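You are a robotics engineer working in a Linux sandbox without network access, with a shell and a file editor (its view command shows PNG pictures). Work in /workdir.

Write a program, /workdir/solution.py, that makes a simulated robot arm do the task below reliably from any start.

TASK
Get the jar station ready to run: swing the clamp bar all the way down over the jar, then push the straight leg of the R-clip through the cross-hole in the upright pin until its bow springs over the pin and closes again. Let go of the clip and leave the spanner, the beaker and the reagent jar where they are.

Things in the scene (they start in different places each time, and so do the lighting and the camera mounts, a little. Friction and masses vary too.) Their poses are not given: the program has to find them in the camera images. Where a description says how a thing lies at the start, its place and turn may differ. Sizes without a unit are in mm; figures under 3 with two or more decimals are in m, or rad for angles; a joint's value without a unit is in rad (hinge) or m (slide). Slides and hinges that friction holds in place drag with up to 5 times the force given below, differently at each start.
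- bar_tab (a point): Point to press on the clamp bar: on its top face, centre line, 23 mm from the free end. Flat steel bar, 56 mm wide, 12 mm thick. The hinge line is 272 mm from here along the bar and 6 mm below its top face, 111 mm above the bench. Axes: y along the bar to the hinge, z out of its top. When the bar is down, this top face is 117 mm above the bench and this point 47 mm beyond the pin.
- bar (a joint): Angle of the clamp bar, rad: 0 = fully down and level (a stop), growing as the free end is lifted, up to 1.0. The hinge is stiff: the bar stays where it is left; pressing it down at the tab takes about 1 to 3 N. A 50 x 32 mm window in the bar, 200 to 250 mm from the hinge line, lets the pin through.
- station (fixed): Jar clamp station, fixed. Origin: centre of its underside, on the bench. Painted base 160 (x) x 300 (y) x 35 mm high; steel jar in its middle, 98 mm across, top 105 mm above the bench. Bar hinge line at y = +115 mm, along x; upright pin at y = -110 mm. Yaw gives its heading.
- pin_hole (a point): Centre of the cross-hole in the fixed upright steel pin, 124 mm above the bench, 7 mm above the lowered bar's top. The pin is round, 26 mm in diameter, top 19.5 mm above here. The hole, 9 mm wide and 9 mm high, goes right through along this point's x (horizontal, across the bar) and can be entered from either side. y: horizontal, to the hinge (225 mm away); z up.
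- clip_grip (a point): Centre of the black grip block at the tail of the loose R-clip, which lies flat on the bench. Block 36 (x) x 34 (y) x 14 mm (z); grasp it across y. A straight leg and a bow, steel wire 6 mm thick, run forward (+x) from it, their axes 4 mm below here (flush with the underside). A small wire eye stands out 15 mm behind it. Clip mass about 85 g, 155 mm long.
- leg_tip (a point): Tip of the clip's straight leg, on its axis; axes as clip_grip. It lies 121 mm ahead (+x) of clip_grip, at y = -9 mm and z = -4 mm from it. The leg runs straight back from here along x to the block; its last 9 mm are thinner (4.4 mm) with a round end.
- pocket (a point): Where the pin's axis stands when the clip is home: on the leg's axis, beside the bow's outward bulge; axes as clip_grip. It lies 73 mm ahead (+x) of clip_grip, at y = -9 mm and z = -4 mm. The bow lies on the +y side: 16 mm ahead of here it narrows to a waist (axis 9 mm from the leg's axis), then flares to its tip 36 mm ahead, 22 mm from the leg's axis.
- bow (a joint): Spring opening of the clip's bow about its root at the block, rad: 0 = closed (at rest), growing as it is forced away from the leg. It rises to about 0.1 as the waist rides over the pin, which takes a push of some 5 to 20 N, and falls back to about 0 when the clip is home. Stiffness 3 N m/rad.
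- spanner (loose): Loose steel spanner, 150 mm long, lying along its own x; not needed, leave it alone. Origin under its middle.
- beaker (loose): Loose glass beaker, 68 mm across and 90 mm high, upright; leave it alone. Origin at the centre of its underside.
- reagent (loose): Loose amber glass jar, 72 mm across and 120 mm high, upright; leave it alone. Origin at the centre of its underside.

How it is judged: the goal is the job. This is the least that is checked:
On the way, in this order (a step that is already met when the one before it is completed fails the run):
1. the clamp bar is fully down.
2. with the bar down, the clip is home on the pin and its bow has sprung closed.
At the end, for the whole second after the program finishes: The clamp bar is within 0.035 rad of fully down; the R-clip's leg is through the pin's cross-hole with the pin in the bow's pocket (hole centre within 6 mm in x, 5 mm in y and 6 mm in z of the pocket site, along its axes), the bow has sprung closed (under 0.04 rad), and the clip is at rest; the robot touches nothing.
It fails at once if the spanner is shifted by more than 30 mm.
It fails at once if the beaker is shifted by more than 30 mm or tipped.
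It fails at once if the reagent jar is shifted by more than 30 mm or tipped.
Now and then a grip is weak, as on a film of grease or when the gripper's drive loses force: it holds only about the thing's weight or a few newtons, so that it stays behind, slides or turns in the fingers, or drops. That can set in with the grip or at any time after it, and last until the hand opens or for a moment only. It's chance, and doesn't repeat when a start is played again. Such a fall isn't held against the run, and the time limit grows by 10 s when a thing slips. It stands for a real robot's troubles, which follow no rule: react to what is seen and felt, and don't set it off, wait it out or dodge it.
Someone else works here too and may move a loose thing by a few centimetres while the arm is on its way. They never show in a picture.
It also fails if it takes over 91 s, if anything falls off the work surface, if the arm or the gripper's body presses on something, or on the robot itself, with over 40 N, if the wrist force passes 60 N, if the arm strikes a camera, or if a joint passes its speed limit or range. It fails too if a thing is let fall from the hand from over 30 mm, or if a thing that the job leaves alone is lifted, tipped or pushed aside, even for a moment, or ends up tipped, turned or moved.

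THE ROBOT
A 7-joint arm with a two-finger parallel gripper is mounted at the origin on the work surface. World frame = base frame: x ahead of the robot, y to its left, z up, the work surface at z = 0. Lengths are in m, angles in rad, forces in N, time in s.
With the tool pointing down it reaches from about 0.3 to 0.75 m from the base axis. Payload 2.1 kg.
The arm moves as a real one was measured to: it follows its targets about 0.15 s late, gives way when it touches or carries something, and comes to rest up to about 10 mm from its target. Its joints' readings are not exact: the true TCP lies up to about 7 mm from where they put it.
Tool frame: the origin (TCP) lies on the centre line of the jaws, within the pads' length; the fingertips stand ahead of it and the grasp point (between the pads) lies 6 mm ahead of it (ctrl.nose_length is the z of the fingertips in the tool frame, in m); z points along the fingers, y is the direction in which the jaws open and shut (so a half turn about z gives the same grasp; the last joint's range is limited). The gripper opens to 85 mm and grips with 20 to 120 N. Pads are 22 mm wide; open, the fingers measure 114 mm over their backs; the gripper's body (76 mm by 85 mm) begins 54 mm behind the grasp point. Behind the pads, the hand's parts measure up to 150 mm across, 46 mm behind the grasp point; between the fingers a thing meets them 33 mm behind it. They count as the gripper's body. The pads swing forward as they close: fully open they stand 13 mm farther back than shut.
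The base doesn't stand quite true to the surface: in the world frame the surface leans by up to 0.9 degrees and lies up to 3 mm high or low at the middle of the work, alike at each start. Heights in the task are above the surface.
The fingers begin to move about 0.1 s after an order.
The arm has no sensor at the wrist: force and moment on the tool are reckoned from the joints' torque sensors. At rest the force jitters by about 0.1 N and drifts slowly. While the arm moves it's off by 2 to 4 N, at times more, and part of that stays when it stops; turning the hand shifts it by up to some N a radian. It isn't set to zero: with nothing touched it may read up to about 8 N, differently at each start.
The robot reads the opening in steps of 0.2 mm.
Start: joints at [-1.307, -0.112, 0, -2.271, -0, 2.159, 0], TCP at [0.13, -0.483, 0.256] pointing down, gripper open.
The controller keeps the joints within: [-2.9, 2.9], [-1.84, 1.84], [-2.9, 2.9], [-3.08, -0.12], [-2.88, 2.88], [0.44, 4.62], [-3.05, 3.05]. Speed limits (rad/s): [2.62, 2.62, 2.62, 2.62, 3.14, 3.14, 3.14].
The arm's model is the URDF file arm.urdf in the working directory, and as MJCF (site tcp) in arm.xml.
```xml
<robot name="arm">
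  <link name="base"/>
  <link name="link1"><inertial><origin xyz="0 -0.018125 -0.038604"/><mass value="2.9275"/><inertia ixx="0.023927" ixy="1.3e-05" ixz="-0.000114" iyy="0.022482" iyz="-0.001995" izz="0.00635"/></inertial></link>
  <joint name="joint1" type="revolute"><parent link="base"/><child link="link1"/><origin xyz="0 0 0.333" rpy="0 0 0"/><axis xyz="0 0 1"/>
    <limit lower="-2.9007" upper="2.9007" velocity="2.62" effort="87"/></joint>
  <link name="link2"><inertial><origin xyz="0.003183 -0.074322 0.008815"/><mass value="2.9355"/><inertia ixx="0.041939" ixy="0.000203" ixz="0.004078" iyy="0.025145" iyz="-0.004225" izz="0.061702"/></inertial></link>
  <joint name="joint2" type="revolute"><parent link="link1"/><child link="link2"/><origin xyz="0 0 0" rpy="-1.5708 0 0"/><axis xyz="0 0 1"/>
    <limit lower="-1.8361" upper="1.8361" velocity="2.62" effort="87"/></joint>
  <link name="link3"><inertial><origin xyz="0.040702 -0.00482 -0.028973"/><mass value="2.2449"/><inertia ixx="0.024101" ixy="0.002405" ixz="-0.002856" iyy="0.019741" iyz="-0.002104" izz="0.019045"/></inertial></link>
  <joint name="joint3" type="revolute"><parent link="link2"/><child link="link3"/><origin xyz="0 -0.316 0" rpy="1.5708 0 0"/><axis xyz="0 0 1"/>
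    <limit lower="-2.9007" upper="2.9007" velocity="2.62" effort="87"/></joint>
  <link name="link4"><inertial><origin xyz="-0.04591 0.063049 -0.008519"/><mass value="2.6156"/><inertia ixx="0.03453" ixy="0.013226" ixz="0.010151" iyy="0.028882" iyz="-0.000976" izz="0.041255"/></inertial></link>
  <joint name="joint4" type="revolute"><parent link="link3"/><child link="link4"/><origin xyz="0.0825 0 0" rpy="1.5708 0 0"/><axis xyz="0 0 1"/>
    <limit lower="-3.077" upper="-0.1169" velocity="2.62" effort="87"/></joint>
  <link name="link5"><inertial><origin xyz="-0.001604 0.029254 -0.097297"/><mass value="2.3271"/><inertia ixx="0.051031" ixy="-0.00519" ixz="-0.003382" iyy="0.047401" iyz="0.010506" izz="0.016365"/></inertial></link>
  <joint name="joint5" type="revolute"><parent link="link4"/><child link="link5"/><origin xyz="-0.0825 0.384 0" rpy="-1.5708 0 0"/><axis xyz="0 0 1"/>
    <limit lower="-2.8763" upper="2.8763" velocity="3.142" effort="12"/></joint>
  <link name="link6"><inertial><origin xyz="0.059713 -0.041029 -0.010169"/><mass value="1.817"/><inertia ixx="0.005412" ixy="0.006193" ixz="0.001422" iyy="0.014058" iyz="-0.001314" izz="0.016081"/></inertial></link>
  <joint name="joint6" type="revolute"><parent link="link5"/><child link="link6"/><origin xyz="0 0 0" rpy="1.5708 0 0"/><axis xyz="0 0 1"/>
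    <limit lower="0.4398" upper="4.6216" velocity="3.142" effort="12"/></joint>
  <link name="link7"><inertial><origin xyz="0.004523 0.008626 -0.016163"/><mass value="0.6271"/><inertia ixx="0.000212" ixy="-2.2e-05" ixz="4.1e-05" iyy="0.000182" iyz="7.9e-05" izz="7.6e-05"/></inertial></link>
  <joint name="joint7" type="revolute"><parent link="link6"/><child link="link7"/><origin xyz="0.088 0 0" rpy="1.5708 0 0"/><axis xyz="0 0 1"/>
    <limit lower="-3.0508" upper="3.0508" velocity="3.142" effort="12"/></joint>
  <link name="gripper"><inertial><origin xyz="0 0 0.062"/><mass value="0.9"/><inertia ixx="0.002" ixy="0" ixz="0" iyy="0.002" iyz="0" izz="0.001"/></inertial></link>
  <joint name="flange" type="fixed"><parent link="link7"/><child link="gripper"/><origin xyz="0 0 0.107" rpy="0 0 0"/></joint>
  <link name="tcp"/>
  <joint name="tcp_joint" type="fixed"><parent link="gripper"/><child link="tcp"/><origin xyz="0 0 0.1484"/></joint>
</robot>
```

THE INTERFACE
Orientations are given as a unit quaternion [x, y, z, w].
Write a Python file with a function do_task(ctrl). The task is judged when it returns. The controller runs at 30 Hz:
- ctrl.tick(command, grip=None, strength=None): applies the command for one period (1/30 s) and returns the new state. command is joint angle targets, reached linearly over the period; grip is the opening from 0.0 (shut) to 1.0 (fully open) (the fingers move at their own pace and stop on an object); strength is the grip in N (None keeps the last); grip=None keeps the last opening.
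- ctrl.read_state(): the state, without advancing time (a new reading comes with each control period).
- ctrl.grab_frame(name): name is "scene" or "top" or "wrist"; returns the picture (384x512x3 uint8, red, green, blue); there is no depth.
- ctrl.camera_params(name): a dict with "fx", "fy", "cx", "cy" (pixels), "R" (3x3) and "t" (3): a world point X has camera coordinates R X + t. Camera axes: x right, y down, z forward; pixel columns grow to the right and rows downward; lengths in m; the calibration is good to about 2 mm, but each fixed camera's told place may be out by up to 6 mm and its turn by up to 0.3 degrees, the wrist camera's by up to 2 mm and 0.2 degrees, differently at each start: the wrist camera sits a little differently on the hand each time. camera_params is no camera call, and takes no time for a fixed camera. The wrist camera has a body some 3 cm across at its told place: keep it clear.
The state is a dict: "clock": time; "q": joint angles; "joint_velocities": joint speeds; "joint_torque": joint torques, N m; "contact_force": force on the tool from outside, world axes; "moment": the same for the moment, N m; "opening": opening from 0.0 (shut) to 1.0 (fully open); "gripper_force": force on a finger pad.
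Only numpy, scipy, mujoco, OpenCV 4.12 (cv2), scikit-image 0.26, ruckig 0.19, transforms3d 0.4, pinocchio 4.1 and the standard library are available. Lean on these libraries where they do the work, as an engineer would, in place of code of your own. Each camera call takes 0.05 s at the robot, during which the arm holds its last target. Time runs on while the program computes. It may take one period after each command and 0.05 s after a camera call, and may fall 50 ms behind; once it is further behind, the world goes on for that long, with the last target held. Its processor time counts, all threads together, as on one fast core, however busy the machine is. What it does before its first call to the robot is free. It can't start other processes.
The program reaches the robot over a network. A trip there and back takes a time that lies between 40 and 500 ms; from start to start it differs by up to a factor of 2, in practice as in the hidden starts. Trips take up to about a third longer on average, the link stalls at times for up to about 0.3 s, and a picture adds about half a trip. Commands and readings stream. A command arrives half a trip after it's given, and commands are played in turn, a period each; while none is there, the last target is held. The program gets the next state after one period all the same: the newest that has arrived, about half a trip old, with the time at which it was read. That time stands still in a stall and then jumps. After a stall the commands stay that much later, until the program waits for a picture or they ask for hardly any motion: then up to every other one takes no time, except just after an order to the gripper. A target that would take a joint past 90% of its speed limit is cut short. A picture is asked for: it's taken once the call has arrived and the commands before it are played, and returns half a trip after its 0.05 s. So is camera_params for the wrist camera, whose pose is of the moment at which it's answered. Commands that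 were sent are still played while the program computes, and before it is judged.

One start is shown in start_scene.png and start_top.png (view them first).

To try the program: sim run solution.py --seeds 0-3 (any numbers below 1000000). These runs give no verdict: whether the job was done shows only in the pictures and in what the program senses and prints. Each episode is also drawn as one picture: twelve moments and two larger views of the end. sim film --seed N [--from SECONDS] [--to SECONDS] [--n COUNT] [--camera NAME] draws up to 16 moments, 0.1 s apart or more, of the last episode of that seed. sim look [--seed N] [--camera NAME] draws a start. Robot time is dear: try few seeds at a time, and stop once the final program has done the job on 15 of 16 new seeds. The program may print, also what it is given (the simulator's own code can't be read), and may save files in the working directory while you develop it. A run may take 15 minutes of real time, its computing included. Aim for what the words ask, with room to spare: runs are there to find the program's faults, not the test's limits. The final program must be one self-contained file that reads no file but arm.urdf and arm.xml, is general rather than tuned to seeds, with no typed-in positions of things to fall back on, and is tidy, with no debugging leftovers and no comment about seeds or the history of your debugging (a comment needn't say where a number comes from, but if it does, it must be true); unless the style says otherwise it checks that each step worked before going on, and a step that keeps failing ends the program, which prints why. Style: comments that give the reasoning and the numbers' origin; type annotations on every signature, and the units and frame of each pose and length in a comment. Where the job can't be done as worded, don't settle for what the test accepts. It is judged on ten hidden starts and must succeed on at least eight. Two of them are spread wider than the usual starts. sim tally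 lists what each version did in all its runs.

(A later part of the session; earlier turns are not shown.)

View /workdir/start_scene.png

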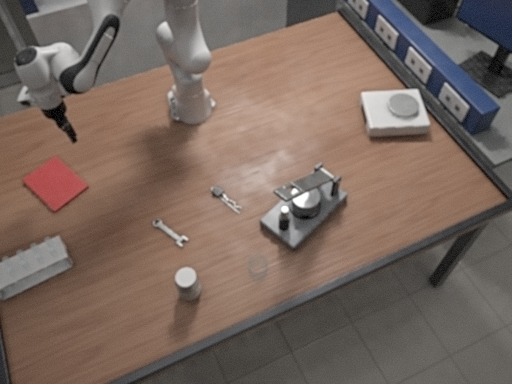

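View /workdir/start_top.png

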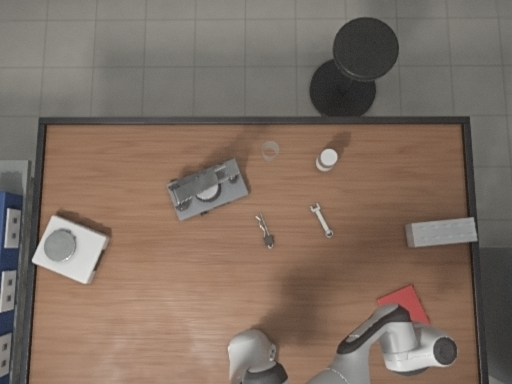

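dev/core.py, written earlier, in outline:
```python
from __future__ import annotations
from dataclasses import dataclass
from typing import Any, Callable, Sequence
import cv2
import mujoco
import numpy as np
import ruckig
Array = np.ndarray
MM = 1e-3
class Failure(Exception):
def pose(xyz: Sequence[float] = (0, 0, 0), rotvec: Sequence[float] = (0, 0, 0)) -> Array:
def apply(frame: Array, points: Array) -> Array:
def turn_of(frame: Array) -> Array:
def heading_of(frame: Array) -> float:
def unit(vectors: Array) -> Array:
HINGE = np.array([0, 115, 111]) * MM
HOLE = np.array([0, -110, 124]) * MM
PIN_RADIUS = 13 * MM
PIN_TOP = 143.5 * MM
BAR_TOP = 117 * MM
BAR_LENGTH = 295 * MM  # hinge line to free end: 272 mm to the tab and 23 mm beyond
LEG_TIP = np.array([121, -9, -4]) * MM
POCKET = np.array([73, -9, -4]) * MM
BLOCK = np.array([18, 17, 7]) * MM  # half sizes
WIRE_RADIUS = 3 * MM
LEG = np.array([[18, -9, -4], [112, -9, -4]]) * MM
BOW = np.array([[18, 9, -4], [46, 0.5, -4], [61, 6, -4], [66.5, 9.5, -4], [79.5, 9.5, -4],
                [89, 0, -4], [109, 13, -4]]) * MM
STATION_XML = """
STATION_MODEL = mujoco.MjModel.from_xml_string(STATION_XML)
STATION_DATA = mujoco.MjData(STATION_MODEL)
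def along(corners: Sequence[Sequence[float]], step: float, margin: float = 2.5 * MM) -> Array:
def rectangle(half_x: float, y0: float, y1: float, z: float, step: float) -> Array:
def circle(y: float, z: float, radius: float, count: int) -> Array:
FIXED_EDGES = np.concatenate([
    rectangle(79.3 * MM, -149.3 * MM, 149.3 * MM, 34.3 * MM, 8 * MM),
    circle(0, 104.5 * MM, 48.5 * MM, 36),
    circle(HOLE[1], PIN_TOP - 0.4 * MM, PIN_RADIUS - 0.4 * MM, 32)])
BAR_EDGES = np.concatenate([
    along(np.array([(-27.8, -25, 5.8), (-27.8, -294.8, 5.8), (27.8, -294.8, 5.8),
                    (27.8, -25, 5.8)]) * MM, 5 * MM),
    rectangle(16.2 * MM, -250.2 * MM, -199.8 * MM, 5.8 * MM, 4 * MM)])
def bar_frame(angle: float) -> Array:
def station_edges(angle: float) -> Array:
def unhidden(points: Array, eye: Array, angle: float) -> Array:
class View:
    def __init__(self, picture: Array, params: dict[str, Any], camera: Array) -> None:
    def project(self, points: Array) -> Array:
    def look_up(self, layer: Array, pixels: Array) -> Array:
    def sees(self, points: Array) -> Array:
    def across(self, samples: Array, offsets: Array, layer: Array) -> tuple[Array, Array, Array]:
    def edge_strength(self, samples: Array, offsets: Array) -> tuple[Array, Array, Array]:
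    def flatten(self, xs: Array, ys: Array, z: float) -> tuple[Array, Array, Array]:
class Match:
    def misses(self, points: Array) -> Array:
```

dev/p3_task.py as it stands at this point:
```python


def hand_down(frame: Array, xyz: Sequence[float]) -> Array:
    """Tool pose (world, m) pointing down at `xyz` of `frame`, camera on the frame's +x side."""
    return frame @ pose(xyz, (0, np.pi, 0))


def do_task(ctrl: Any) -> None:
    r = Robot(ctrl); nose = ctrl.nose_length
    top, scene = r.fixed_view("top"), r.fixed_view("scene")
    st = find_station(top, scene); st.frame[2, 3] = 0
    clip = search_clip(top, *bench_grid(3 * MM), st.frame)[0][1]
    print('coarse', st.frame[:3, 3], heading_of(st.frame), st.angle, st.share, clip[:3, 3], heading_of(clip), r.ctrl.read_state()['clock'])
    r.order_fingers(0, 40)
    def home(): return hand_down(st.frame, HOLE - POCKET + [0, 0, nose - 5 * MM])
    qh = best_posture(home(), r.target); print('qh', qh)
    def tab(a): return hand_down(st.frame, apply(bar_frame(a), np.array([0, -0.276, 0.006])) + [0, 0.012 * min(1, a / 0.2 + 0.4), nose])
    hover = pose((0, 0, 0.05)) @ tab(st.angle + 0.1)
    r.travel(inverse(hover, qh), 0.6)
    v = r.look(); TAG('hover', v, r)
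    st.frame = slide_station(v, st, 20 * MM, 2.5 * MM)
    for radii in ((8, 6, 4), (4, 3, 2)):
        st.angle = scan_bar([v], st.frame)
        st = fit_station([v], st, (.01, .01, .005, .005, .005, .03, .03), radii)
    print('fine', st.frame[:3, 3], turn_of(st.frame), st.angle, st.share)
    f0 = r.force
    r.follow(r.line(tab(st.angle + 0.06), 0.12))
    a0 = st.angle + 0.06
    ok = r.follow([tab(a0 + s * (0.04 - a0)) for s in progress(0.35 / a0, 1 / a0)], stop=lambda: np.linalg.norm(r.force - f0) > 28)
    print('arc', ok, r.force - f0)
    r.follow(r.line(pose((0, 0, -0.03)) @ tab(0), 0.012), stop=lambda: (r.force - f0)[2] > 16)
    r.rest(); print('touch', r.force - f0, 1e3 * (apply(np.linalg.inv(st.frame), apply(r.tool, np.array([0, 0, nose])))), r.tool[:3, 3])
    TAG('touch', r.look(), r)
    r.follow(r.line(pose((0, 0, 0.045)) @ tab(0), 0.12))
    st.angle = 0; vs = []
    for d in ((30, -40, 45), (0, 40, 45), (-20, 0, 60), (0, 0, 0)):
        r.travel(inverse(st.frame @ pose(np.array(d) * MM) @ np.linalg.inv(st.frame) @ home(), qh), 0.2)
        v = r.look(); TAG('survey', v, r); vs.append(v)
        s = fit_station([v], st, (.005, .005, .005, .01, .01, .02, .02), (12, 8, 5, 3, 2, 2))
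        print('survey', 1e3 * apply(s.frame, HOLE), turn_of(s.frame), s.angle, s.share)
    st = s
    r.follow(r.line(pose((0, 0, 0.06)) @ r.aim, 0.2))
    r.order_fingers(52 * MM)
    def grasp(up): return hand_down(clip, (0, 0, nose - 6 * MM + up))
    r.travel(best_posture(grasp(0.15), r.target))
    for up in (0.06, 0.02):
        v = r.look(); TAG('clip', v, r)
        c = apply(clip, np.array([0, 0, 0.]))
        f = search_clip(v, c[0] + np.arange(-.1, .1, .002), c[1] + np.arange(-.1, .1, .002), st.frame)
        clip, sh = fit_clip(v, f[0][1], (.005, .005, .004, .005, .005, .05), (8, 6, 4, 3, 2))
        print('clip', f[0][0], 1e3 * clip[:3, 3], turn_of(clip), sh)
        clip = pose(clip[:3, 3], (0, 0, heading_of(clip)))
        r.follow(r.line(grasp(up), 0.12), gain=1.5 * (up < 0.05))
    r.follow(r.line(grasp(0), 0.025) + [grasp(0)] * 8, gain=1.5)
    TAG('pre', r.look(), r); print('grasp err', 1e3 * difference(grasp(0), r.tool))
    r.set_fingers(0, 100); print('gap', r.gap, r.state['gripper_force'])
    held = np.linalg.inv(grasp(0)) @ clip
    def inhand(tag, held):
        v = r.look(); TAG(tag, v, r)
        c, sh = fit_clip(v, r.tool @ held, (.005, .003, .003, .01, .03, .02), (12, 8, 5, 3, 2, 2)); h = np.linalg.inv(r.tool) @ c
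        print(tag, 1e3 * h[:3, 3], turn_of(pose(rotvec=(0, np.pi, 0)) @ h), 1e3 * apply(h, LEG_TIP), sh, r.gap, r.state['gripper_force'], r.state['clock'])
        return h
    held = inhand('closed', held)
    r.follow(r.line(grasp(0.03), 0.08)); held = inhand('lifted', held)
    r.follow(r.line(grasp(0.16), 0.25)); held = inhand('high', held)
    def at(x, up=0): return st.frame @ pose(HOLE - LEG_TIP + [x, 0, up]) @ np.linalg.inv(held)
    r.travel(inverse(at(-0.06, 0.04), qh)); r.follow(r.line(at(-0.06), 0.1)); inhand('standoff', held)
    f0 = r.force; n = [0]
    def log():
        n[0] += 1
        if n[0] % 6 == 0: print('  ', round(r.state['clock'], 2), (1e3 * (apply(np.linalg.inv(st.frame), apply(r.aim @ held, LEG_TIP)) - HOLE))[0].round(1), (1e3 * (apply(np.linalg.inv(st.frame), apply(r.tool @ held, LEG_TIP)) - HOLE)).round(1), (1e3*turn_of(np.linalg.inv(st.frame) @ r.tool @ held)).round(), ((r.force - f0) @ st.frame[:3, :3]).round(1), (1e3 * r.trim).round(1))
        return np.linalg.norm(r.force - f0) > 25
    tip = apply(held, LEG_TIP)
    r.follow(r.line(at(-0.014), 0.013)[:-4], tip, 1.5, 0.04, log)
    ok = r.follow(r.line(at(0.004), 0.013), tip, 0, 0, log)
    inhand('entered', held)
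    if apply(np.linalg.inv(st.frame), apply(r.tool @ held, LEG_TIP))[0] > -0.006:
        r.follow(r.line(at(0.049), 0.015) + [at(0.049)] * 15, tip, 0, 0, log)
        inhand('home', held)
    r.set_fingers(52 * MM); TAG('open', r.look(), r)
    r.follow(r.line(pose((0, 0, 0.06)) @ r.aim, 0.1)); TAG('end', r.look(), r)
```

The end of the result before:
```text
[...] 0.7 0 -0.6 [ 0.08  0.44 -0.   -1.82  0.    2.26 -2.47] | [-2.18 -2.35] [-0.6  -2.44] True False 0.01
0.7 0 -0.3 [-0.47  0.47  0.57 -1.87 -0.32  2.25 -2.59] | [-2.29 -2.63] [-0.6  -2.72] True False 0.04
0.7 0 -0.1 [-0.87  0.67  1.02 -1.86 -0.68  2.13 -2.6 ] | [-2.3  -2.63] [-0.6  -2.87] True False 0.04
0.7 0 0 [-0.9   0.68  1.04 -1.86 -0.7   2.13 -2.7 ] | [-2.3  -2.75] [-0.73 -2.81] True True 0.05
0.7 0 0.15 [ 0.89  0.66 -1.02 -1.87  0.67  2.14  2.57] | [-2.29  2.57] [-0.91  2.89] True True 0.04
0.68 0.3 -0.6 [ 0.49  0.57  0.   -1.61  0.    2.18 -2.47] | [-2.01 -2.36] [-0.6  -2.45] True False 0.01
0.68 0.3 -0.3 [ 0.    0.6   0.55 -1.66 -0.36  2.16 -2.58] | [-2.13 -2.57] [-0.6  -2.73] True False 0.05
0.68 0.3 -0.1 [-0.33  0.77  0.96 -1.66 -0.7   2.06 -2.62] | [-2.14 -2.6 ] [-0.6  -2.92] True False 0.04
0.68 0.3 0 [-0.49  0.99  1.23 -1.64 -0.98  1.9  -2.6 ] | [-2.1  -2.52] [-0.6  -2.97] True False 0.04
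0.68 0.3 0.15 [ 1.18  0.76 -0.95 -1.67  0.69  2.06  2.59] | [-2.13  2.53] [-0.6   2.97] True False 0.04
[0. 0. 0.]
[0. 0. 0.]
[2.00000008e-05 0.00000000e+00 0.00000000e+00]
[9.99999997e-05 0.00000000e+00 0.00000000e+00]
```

```bash
cd /workdir; python - <<'E'
s=open('dev/p3_task.py').read()
s=s.replace("0.012 * min(1, a / 0.2 + 0.4), nose])","0.012 * min(1, a / 0.2 + 0.4), 0]) @ pose(rotvec=(0, -0.3 * a, 0)) @ pose((0, 0, -nose))")
s=s.replace("r.travel(inverse(hover, qh), 0.6)","r.travel(inverse(hand_down(st.frame, apply(bar_frame(st.angle), np.array([-0.08, -0.276, 0])) + [0, 0, 0.07]), qh), 0.6)")
s=s.replace("    r.follow(r.line(tab(st.angle + 0.06), 0.12))","    r.follow(r.line(tab(st.angle + 0.15), 0.2))")
s=s.replace("a0 = st.angle + 0.06","a0 = st.angle + 0.15")
s=s.replace("best_posture(home(), r.target)","best_posture(home() @ pose((0.03, 0, 0)), r.target)")
open('dev/p3_task.py','w').write(s)
E
cat dev/p1_vision.py dev/p2_arm.py dev/p3_task.py dev/rec.py > dev/run.py; sim run dev/run.py --seeds 3
cat > dev/show2.py <<'E'
import pickle,sys,cv2,numpy as np
R=pickle.load(open(f'data/r{sys.argv[1]}.pkl','rb'))
T=[]
for tag,im,cp,cam,us,tool,s in R['views']:
    if len(sys.argv)>2 and tag not in sys.argv[2:]: continue
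    im=im[...,::-1].copy(); cv2.drawContours(im,cv2.findContours(us,0,1)[0],-1,(255,0,0)); cv2.putText(im,f"{tag} {s['clock']:.1f}",(5,15),0,.5,(0,255,0)); T.append(im)
while len(T)%4: T.append(T[0]*0)
cv2.imwrite('m.png',np.vstack([np.hstack(T[i:i+4]) for i in range(0,len(T),4)]))
E
python dev/show2.py 82932
```

View /workdir/m.png

```text
seed 3: ran (48.04 s, 0.18 s of it while the program computed)
  peaks (forces smoothed over 0.04 s; joint_speed as a share of its limit): {'wrist_N': 21.52, 'joint_speed': 0.78}; upsets: ['clip was moved 25 mm at 5.8 s']
  printed:
    coarse [0.585  0.0883 0.    ] 0.028303529721549918 0.49879563348080036 0.9574468085106383 [ 0.572 -0.267  0.007] 1.361356816555577 0.525
    qh [-1.5519  0.7991  1.5657 -2.3551 -0.9713  2.0887 -2.532 ]
    fine [0.5967 0.0814 0.0034] [-0.0096 -0.0161 -0.0077] 0.4887540604306911 0.9186046511627907
    arc True [-1.4971  3.6113  3.23  ]
    touch [-7.9074  3.4502 19.7484] [  -8.6229 -151.5787  116.6317] [ 0.5849 -0.0689  0.1463]
    survey [592.9123 -24.8381 127.1652] [-0.0123 -0.0239 -0.0087] -0.015264096674719263 0.8659003831417624
    survey [591.6507 -26.3544 124.9368] [-0.0044 -0.008  -0.0065] 0.003115746769475639 0.7834645669291339
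    survey [593.2104 -26.526  126.6713] [-0.0097 -0.0062 -0.0075] -0.004449234349038855 0.8286852589641435
    survey [592.0605 -24.9139 126.3043] [-0.0164 -0.0181 -0.0001] 0.001661631651204745 0.759090909090909
    clip 0.6597908139228821 [ 562.941  -243.2588    5.2721] [-0.0001 -0.      1.3161] 0.8910891089108911
    clip 0.6062746644020081 [ 560.973  -241.936     7.3815] [ 0.0002 -0.      1.3182] 0.8910891089108911
    grasp err [ 1.1939 -0.7325 -1.9934 -0.8484  1.182   0.092 ]
    gap 0.031247950819672132 100.14685413966845
    closed [-1.5061  1.135  20.4514] [0.0004 0.0104 0.0153] [-122.5816   -6.0123   25.7086] 0.9166666666666666 0.031247950819672132 100.14731189884233 26.675
    lifted [-1.8525 -0.2793 20.1735] [0.0004 0.0204 0.0302] [-122.9623   -5.6233   26.6431] 0.8194444444444444 0.031247950819672132 98.92944451660924 28.075
    high [-2.0247 -0.821  19.6065] [0.0006 0.021  0.0379] [-123.1682   -5.2247   26.1535] 0.9305555555555556 0.031247950819672132 98.91200783908232 29.525
    standoff [-4.3822 -0.5546 21.3848] [0.0007 0.0289 0.032 ] [-125.4418   -5.6716   28.893 ] 0.8493150684931506 0.031247950819672132 98.88216983587427 33.4917
       33.69 -59.6 [-68.4   2.5  -1.6] [22. 24. -4.] [-0.1  0.3 -0.3] [ 1.5 -0.8  0.6 -5.4 -5.7  0.9]
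       33.89 -57.5 [-67.2   2.6  -1. ] [21. 19. -2.] [-0.3 -0.  -0.5] [  3.   -1.5   1.  -10.6 -11.    1.6]
       34.1 -54.9 [-65.1   2.2  -0.5] [18. 13. -1.] [ 0.3 -0.  -1.1] [  4.5  -2.3   1.3 -15.4 -15.    2. ]
       34.29 -52.3 [-61.7   1.3  -0.3] [14.  8. -2.] [ 0.4 -0.4 -1.4] [  6.   -2.8   1.5 -19.3 -17.5   2.4]
       34.49 -49.7 [-57.3   0.5  -0.1] [ 9.  4. -2.] [ 0.4 -0.3 -2.2] [  7.5  -3.1   1.6 -22.1 -19.    2.9]
       34.69 -47.2 [-52.9  -0.2   0.1] [ 3.  0. -2.] [ 0.6 -1.3 -2.1] [  8.6  -3.2   1.6 -23.7 -19.5   3.3]
       34.89 -44.6 [-48.6  -0.7   0.2] [-1. -3. -2.] [ 0.3 -1.5 -1.6] [  9.2  -3.1   1.6 -24.  -19.3   3.8]
       35.1 -42.0 [-44.7  -1.2   0.3] [-5. -5. -1.] [-0.7 -1.7 -1.5] [  9.3  -2.8   1.5 -23.4 -18.5   4.2]
       35.29 -39.4 [-41.5  -1.5   0.5] [-8. -7. -1.] [-1.5 -2.  -1. ] [  9.2  -2.4   1.4 -21.9 -17.    4.5]
       35.48 -36.8 [-38.5  -1.7   0.6] [-10.  -9.  -1.] [-1.2 -2.1  0.2] [  8.8  -1.9   1.2 -19.9 -15.1   4.8]
       35.69 -34.2 [-35.7  -1.9   0.7] [-11. -10.  -2.] [-0.1 -2.4  0.4] [  8.4  -1.4   1.  -17.3 -12.7   5.2]
       35.89 -31.6 [-33.5  -1.5   0.5] [-9. -9. -4.] [ 0.6 -2.3 -0.3] [  8.   -0.9   0.8 -14.9 -10.3   5.9]
       36.08 -29.0 [-31.4  -1.    0.3] [-6. -6. -4.] [ 0.  -2.  -1.3] [  7.7  -0.5   0.6 -13.1  -8.5   6.9]
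       36.28 -26.4 [-29.1  -0.5   0. ] [-4. -4. -3.] [-1.7 -1.8 -0.8] [  7.5  -0.2   0.6 -12.   -7.2   7.8]
       36.49 -23.8 [-26.7  -0.1  -0.2] [-1. -2. -2.] [-1.6 -1.  -0.5] [  7.4  -0.1   0.6 -11.4  -6.5   8.4]
       36.69 -21.2 [-24.2   0.1  -0.3] [-0. -1. -1.] [-0.8 -1.1 -0.8] [  7.4  -0.1   0.7 -11.2  -6.2   8.9]
       36.89 -18.6 [-21.7   0.3  -0.4] [ 1.  0. -1.] [-0.9 -2.2 -0.8] [  7.4  -0.2   0.8 -11.2  -6.1   9.2]
       37.09 -16.1 [-19.1   0.4  -0.4] [ 1.  1. -0.] [ 0.4 -1.2 -0.6] [  7.4  -0.3   0.9 -11.5  -6.1   9.3]
       37.29 -14.2 [-16.5   0.4  -0.4] [ 2.  1. -0.] [ 0.4 -1.4  0. ] [  7.4  -0.4   1.  -11.8  -6.3   9.4]
       37.48 -13.9 [-14.3   0.4  -0.5] [1. 1. 0.] [ 0.9 -1.5  0. ] [  7.4  -0.4   1.1 -11.9  -6.3   9.4]
       37.69 -12.1 [-13.5   0.2  -0.5] [-0.  2.  0.] [ 0.7 -1.5 -0.5] [  7.4  -0.4   1.1 -11.9  -6.3   9.4]
       37.9 -9.6 [-12.4   0.   -0.6] [-0.  1.  0.] [-0.2 -0.9 -0.5] [  7.4  -0.4   1.1 -11.9  -6.3   9.4]
       38.09 -7.0 [-9.8  0.2 -0.3] [1. 1. 0.] [-0.5 -1.3 -0. ] [  7.4  -0.4   1.1 -11.9  -6.3   9.4]
       38.29 -4.4 [-7.1  0.4 -0.3] [1. 0. 0.] [-0.9 -3.5  0.1] [  7.4  -0.4   1.1 -11.9  -6.3   9.4]
       38.49 -1.9 [-4.5  0.6 -0.4] [2. 0. 0.] [-1.1 -3.8  0.2] [  7.4  -0.4   1.1 -11.9  -6.3   9.4]
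       38.69 0.7 [-1.4  0.7  0.1] [ 2. -1.  0.] [ 0.3 -2.4  0.6] [  7.4  -0.4   1.1 -11.9  -6.3   9.4]
       38.88 3.1 [1.2 0.8 0. ] [ 3. -1.  0.] [-0.7 -2.5  0.2] [  7.4  -0.4   1.1 -11.9  -6.3   9.4]
       39.09 4.0 [ 4.   0.9 -0. ] [ 3. -2.  0.] [-0.5 -1.5  1. ] [  7.4  -0.4   1.1 -11.9  -6.3   9.4]
    entered [-4.3849 -0.4585 21.0162] [0.0005 0.0255 0.0295] [-125.4565   -5.8805   28.1055] 0.7945205479452054 0.031247950819672132 99.04612680957143 39.6417
       39.78 4.1 [ 6.   1.2 -0.1] [ 4. -2.  0.] [ 0.3 -1.   1.5] [  7.4  -0.4   1.1 -11.9  -6.3   9.4]
       39.98 5.9 [ 6.   1.1 -0.1] [ 4. -2.  0.] [ 0.2 -1.1  1.4] [  7.4  -0.4   1.1 -11.9  -6.3   9.4]
       40.18 8.8 [ 7.   1.1 -0.1] [ 4. -2.  0.] [-0.5 -1.3  0.7] [  7.4  -0.4   1.1 -11.9  -6.3   9.4]
       40.39 11.8 [ 9.9  1.1 -0.1] [ 5. -3.  0.] [-0.5 -2.  -0. ] [  7.4  -0.4   1.1 -11.9  -6.3   9.4]
       40.58 14.8 [13.1  1.3 -0.1] [ 5. -4.  0.] [-0.5 -2.4  0. ] [  7.4  -0.4   1.1 -11.9  -6.3   9.4]
       40.77 17.8 [16.2  1.4 -0.1] [ 6. -4.  0.] [-2.8 -1.6  0.9] [  7.4  -0.4   1.1 -11.9  -6.3   9.4]
       40.98 20.8 [19.4  1.7 -0.1] [ 7. -5.  1.] [-2.1 -1.7  0.9] [  7.4  -0.4   1.1 -11.9  -6.3   9.4]
       41.18 23.8 [21.8  1.9 -0.6] [ 7. -5. -0.] [-3.7 -2.   1.5] [  7.4  -0.4   1.1 -11.9  -6.3   9.4]
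       41.38 26.7 [24.   2.  -0.8] [ 8. -5. -1.] [-2.8 -1.6  1.2] [  7.4  -0.4   1.1 -11.9  -6.3   9.4]
       41.58 29.7 [27.1  2.1 -0.6] [ 8. -6. -1.] [-2.1 -0.9  0.7] [  7.4  -0.4   1.1 -11.9  -6.3   9.4]
       41.79 32.7 [31.3  2.2 -0.2] [ 8. -8.  0.] [-2.8 -1.7  1.2] [  7.4  -0.4   1.1 -11.9  -6.3   9.4]
       41.98 35.7 [34.8  2.3 -0. ] [  7. -10.   1.] [-2.4 -2.1  2.1] [  7.4  -0.4   1.1 -11.9  -6.3   9.4]
       42.17 38.7 [38.4  2.4  0.3] [  7. -12.   2.] [-1.4 -2.9  0.6] [  7.4  -0.4   1.1 -11.9  -6.3   9.4]
       42.38 41.7 [42.1  2.5  0.5] [  6. -13.   2.] [-0.1 -1.  -1. ] [  7.4  -0.4   1.1 -11.9  -6.3   9.4]
       42.58 44.7 [45.3  1.8  0.5] [  5. -15.   1.] [ 0.  -0.5 -0.3] [  7.4  -0.4   1.1 -11.9  -6.3   9.4]
       42.78 47.5 [48.5  1.3  0.7] [  4. -16.  -0.] [-1.  -0.5 -0.5] [  7.4  -0.4   1.1 -11.9  -6.3   9.4]
       42.98 48.9 [51.7  1.2  0.8] [  3. -18.  -0.] [-1.2 -2.2 -0.8] [  7.4  -0.4   1.1 -11.9  -6.3   9.4]
       43.19 49.0 [54.3  1.2  0.9] [  3. -19.  -0.] [-1.2 -1.3 -0.4] [  7.4  -0.4   1.1 -11.9  -6.3   9.4]
       43.38 49.0 [54.9  1.2  0.9] [  3. -19.  -0.] [-1.5 -1.4  0.6] [  7.4  -0.4   1.1 -11.9  -6.3   9.4]
       43.59 49.0 [54.9  1.2  0.9] [  3. -19.  -0.] [-1.5 -1.5  0.6] [  7.4  -0.4   1.1 -11.9  -6.3   9.4]
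    home [-0.9292 -0.461  21.8174] [-0.      0.0283  0.0221] [-121.9366   -6.7856   29.2472] 0.6527777777777778 0.031247950819672132 99.11904654705722 44.0667
    rec 82932
seed 3 drawn, picture: /workdir/pics/film_20_3.png
1 run
```

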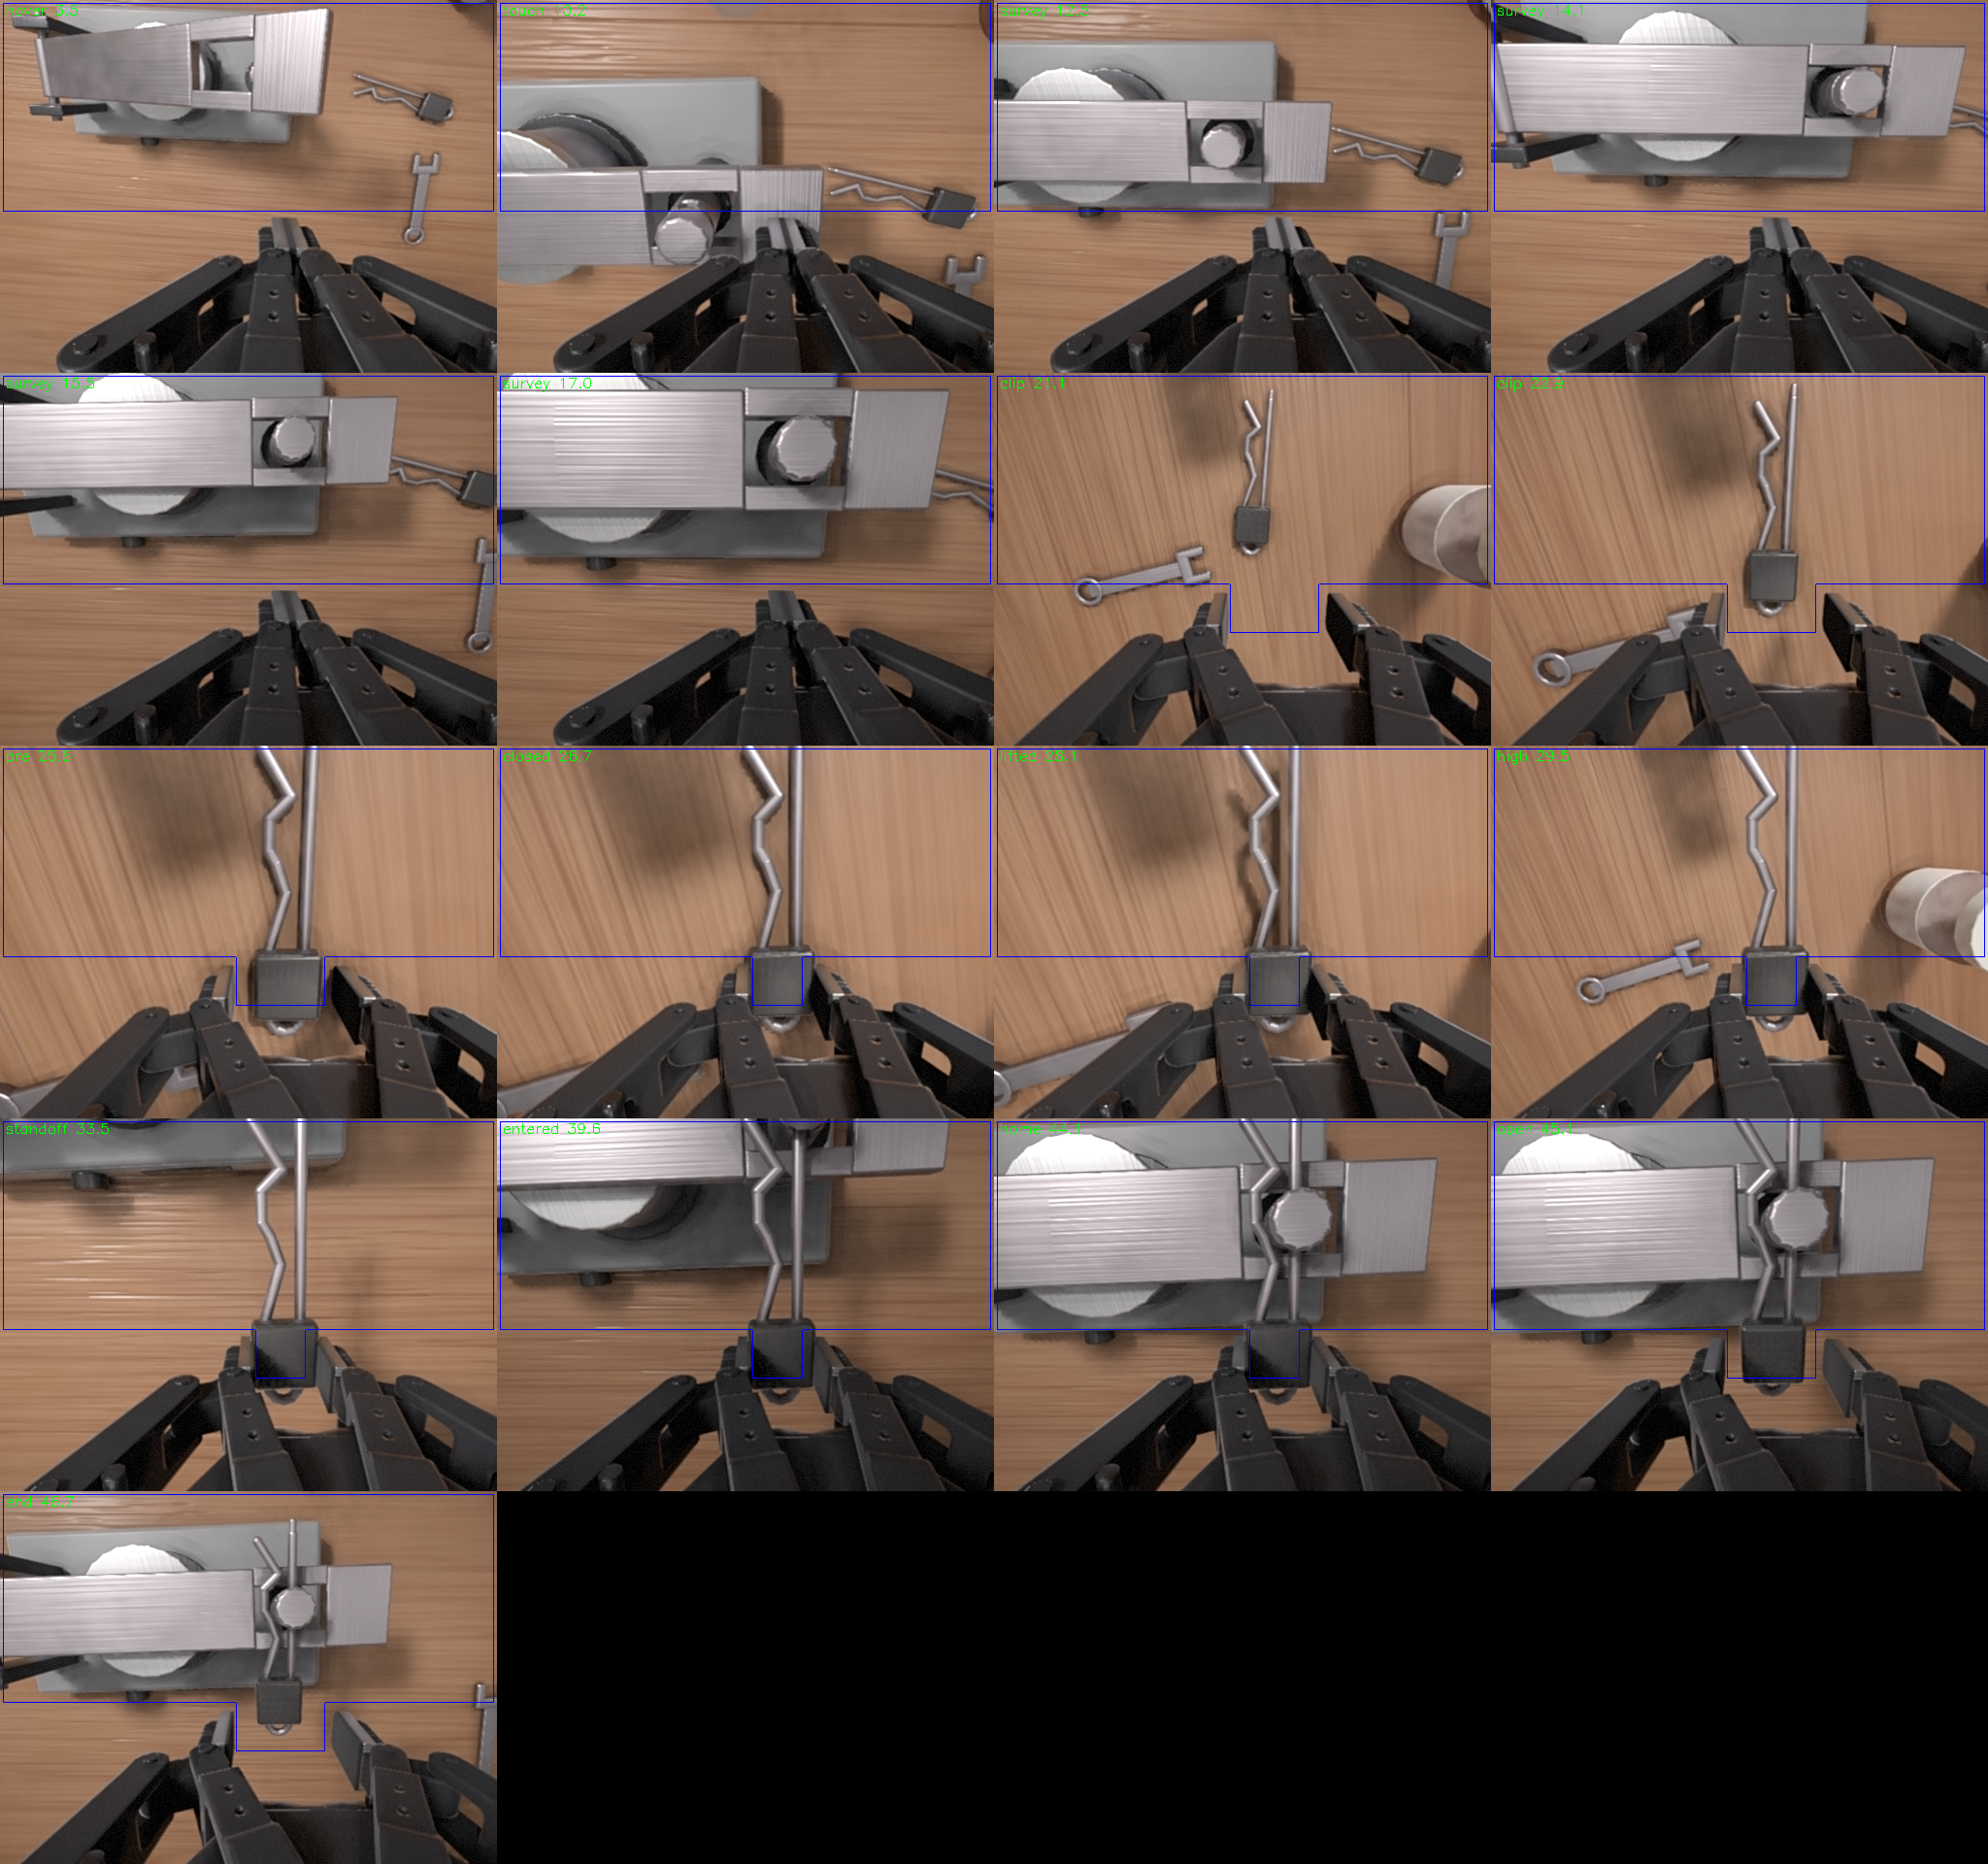

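```bash
cd /workdir; cat > dev/u.py <<'E'
import sys,time,pickle,glob; sys.path.insert(0,'dev')
from core import *
np.set_printoptions(precision=4,suppress=True,linewidth=200)
def load(k):
    R=pickle.load(open(f'data/r{k}.pkl','rb')); out=[]
    for tag,im,cp,cam,us,tool,s in R['views']:
        v=View(im,cp,cam); v.usable=us.astype('f'); v.tool=tool; v.tag=tag; v.state=s; out.append(v)
    return out,R['log']
def draw(v,Ps,z=3,ms=()):
    im=cv2.resize(v.rgb.astype('u1')[...,::-1],None,fx=z,fy=z,interpolation=cv2.INTER_CUBIC)
    pt=lambda u:tuple(np.round((u+.5)*z-.5).astype(int).tolist())
    for m in ms:
        for u,w in zip(m.pixel,m.weight): cv2.circle(im,pt(u),2,(0,0,int(255*w)),-1)
    for P in Ps:
        for u in v.project(P): cv2.circle(im,pt(u),1,(0,255,0),-1)
    return im
E
cat > dev/t4.py <<'E'
from u import *
V,log=load(82932); T=[]
h=np.linalg.inv(pose((0,0,.02),(0,np.pi,0)))
for v in V:
    if v.tag in('closed','lifted','high','standoff','home'):
        c,sh=fit_clip(v,v.tool@h,(.005,.003,.003,.01,.03,.02),(12,8,5,3,2,2))
        T.append(draw(v,[apply(c,WIRES[:,0]),apply(c,BLOCK_EDGES[:,0])],4,[match_wires(v,apply(c,WIRES),np.arange(len(WIRES)),2)])[:1180,960:1360])
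cv2.imwrite('m.png',np.hstack(T))
st=Station(pose((.5967,.0814,.0034),(-.0096,-.0161,-.0077)),0); T=[]
for v in V:
    if v.tag=='survey':
        s=fit_station([v],st,(.005,.005,.005,.01,.01,.02,.02),(12,8,5,3,2,2)); w,i=visible_edges(v,s.frame,s.angle)
        T.append(draw(v,[w[i,0]],4,[match_edges(v,w,i,2)])[:800])
cv2.imwrite('m2.png',np.vstack([T[1],T[3]]))
E
python dev/t4.py
```

View /workdir/m.png

View /workdir/m2.png

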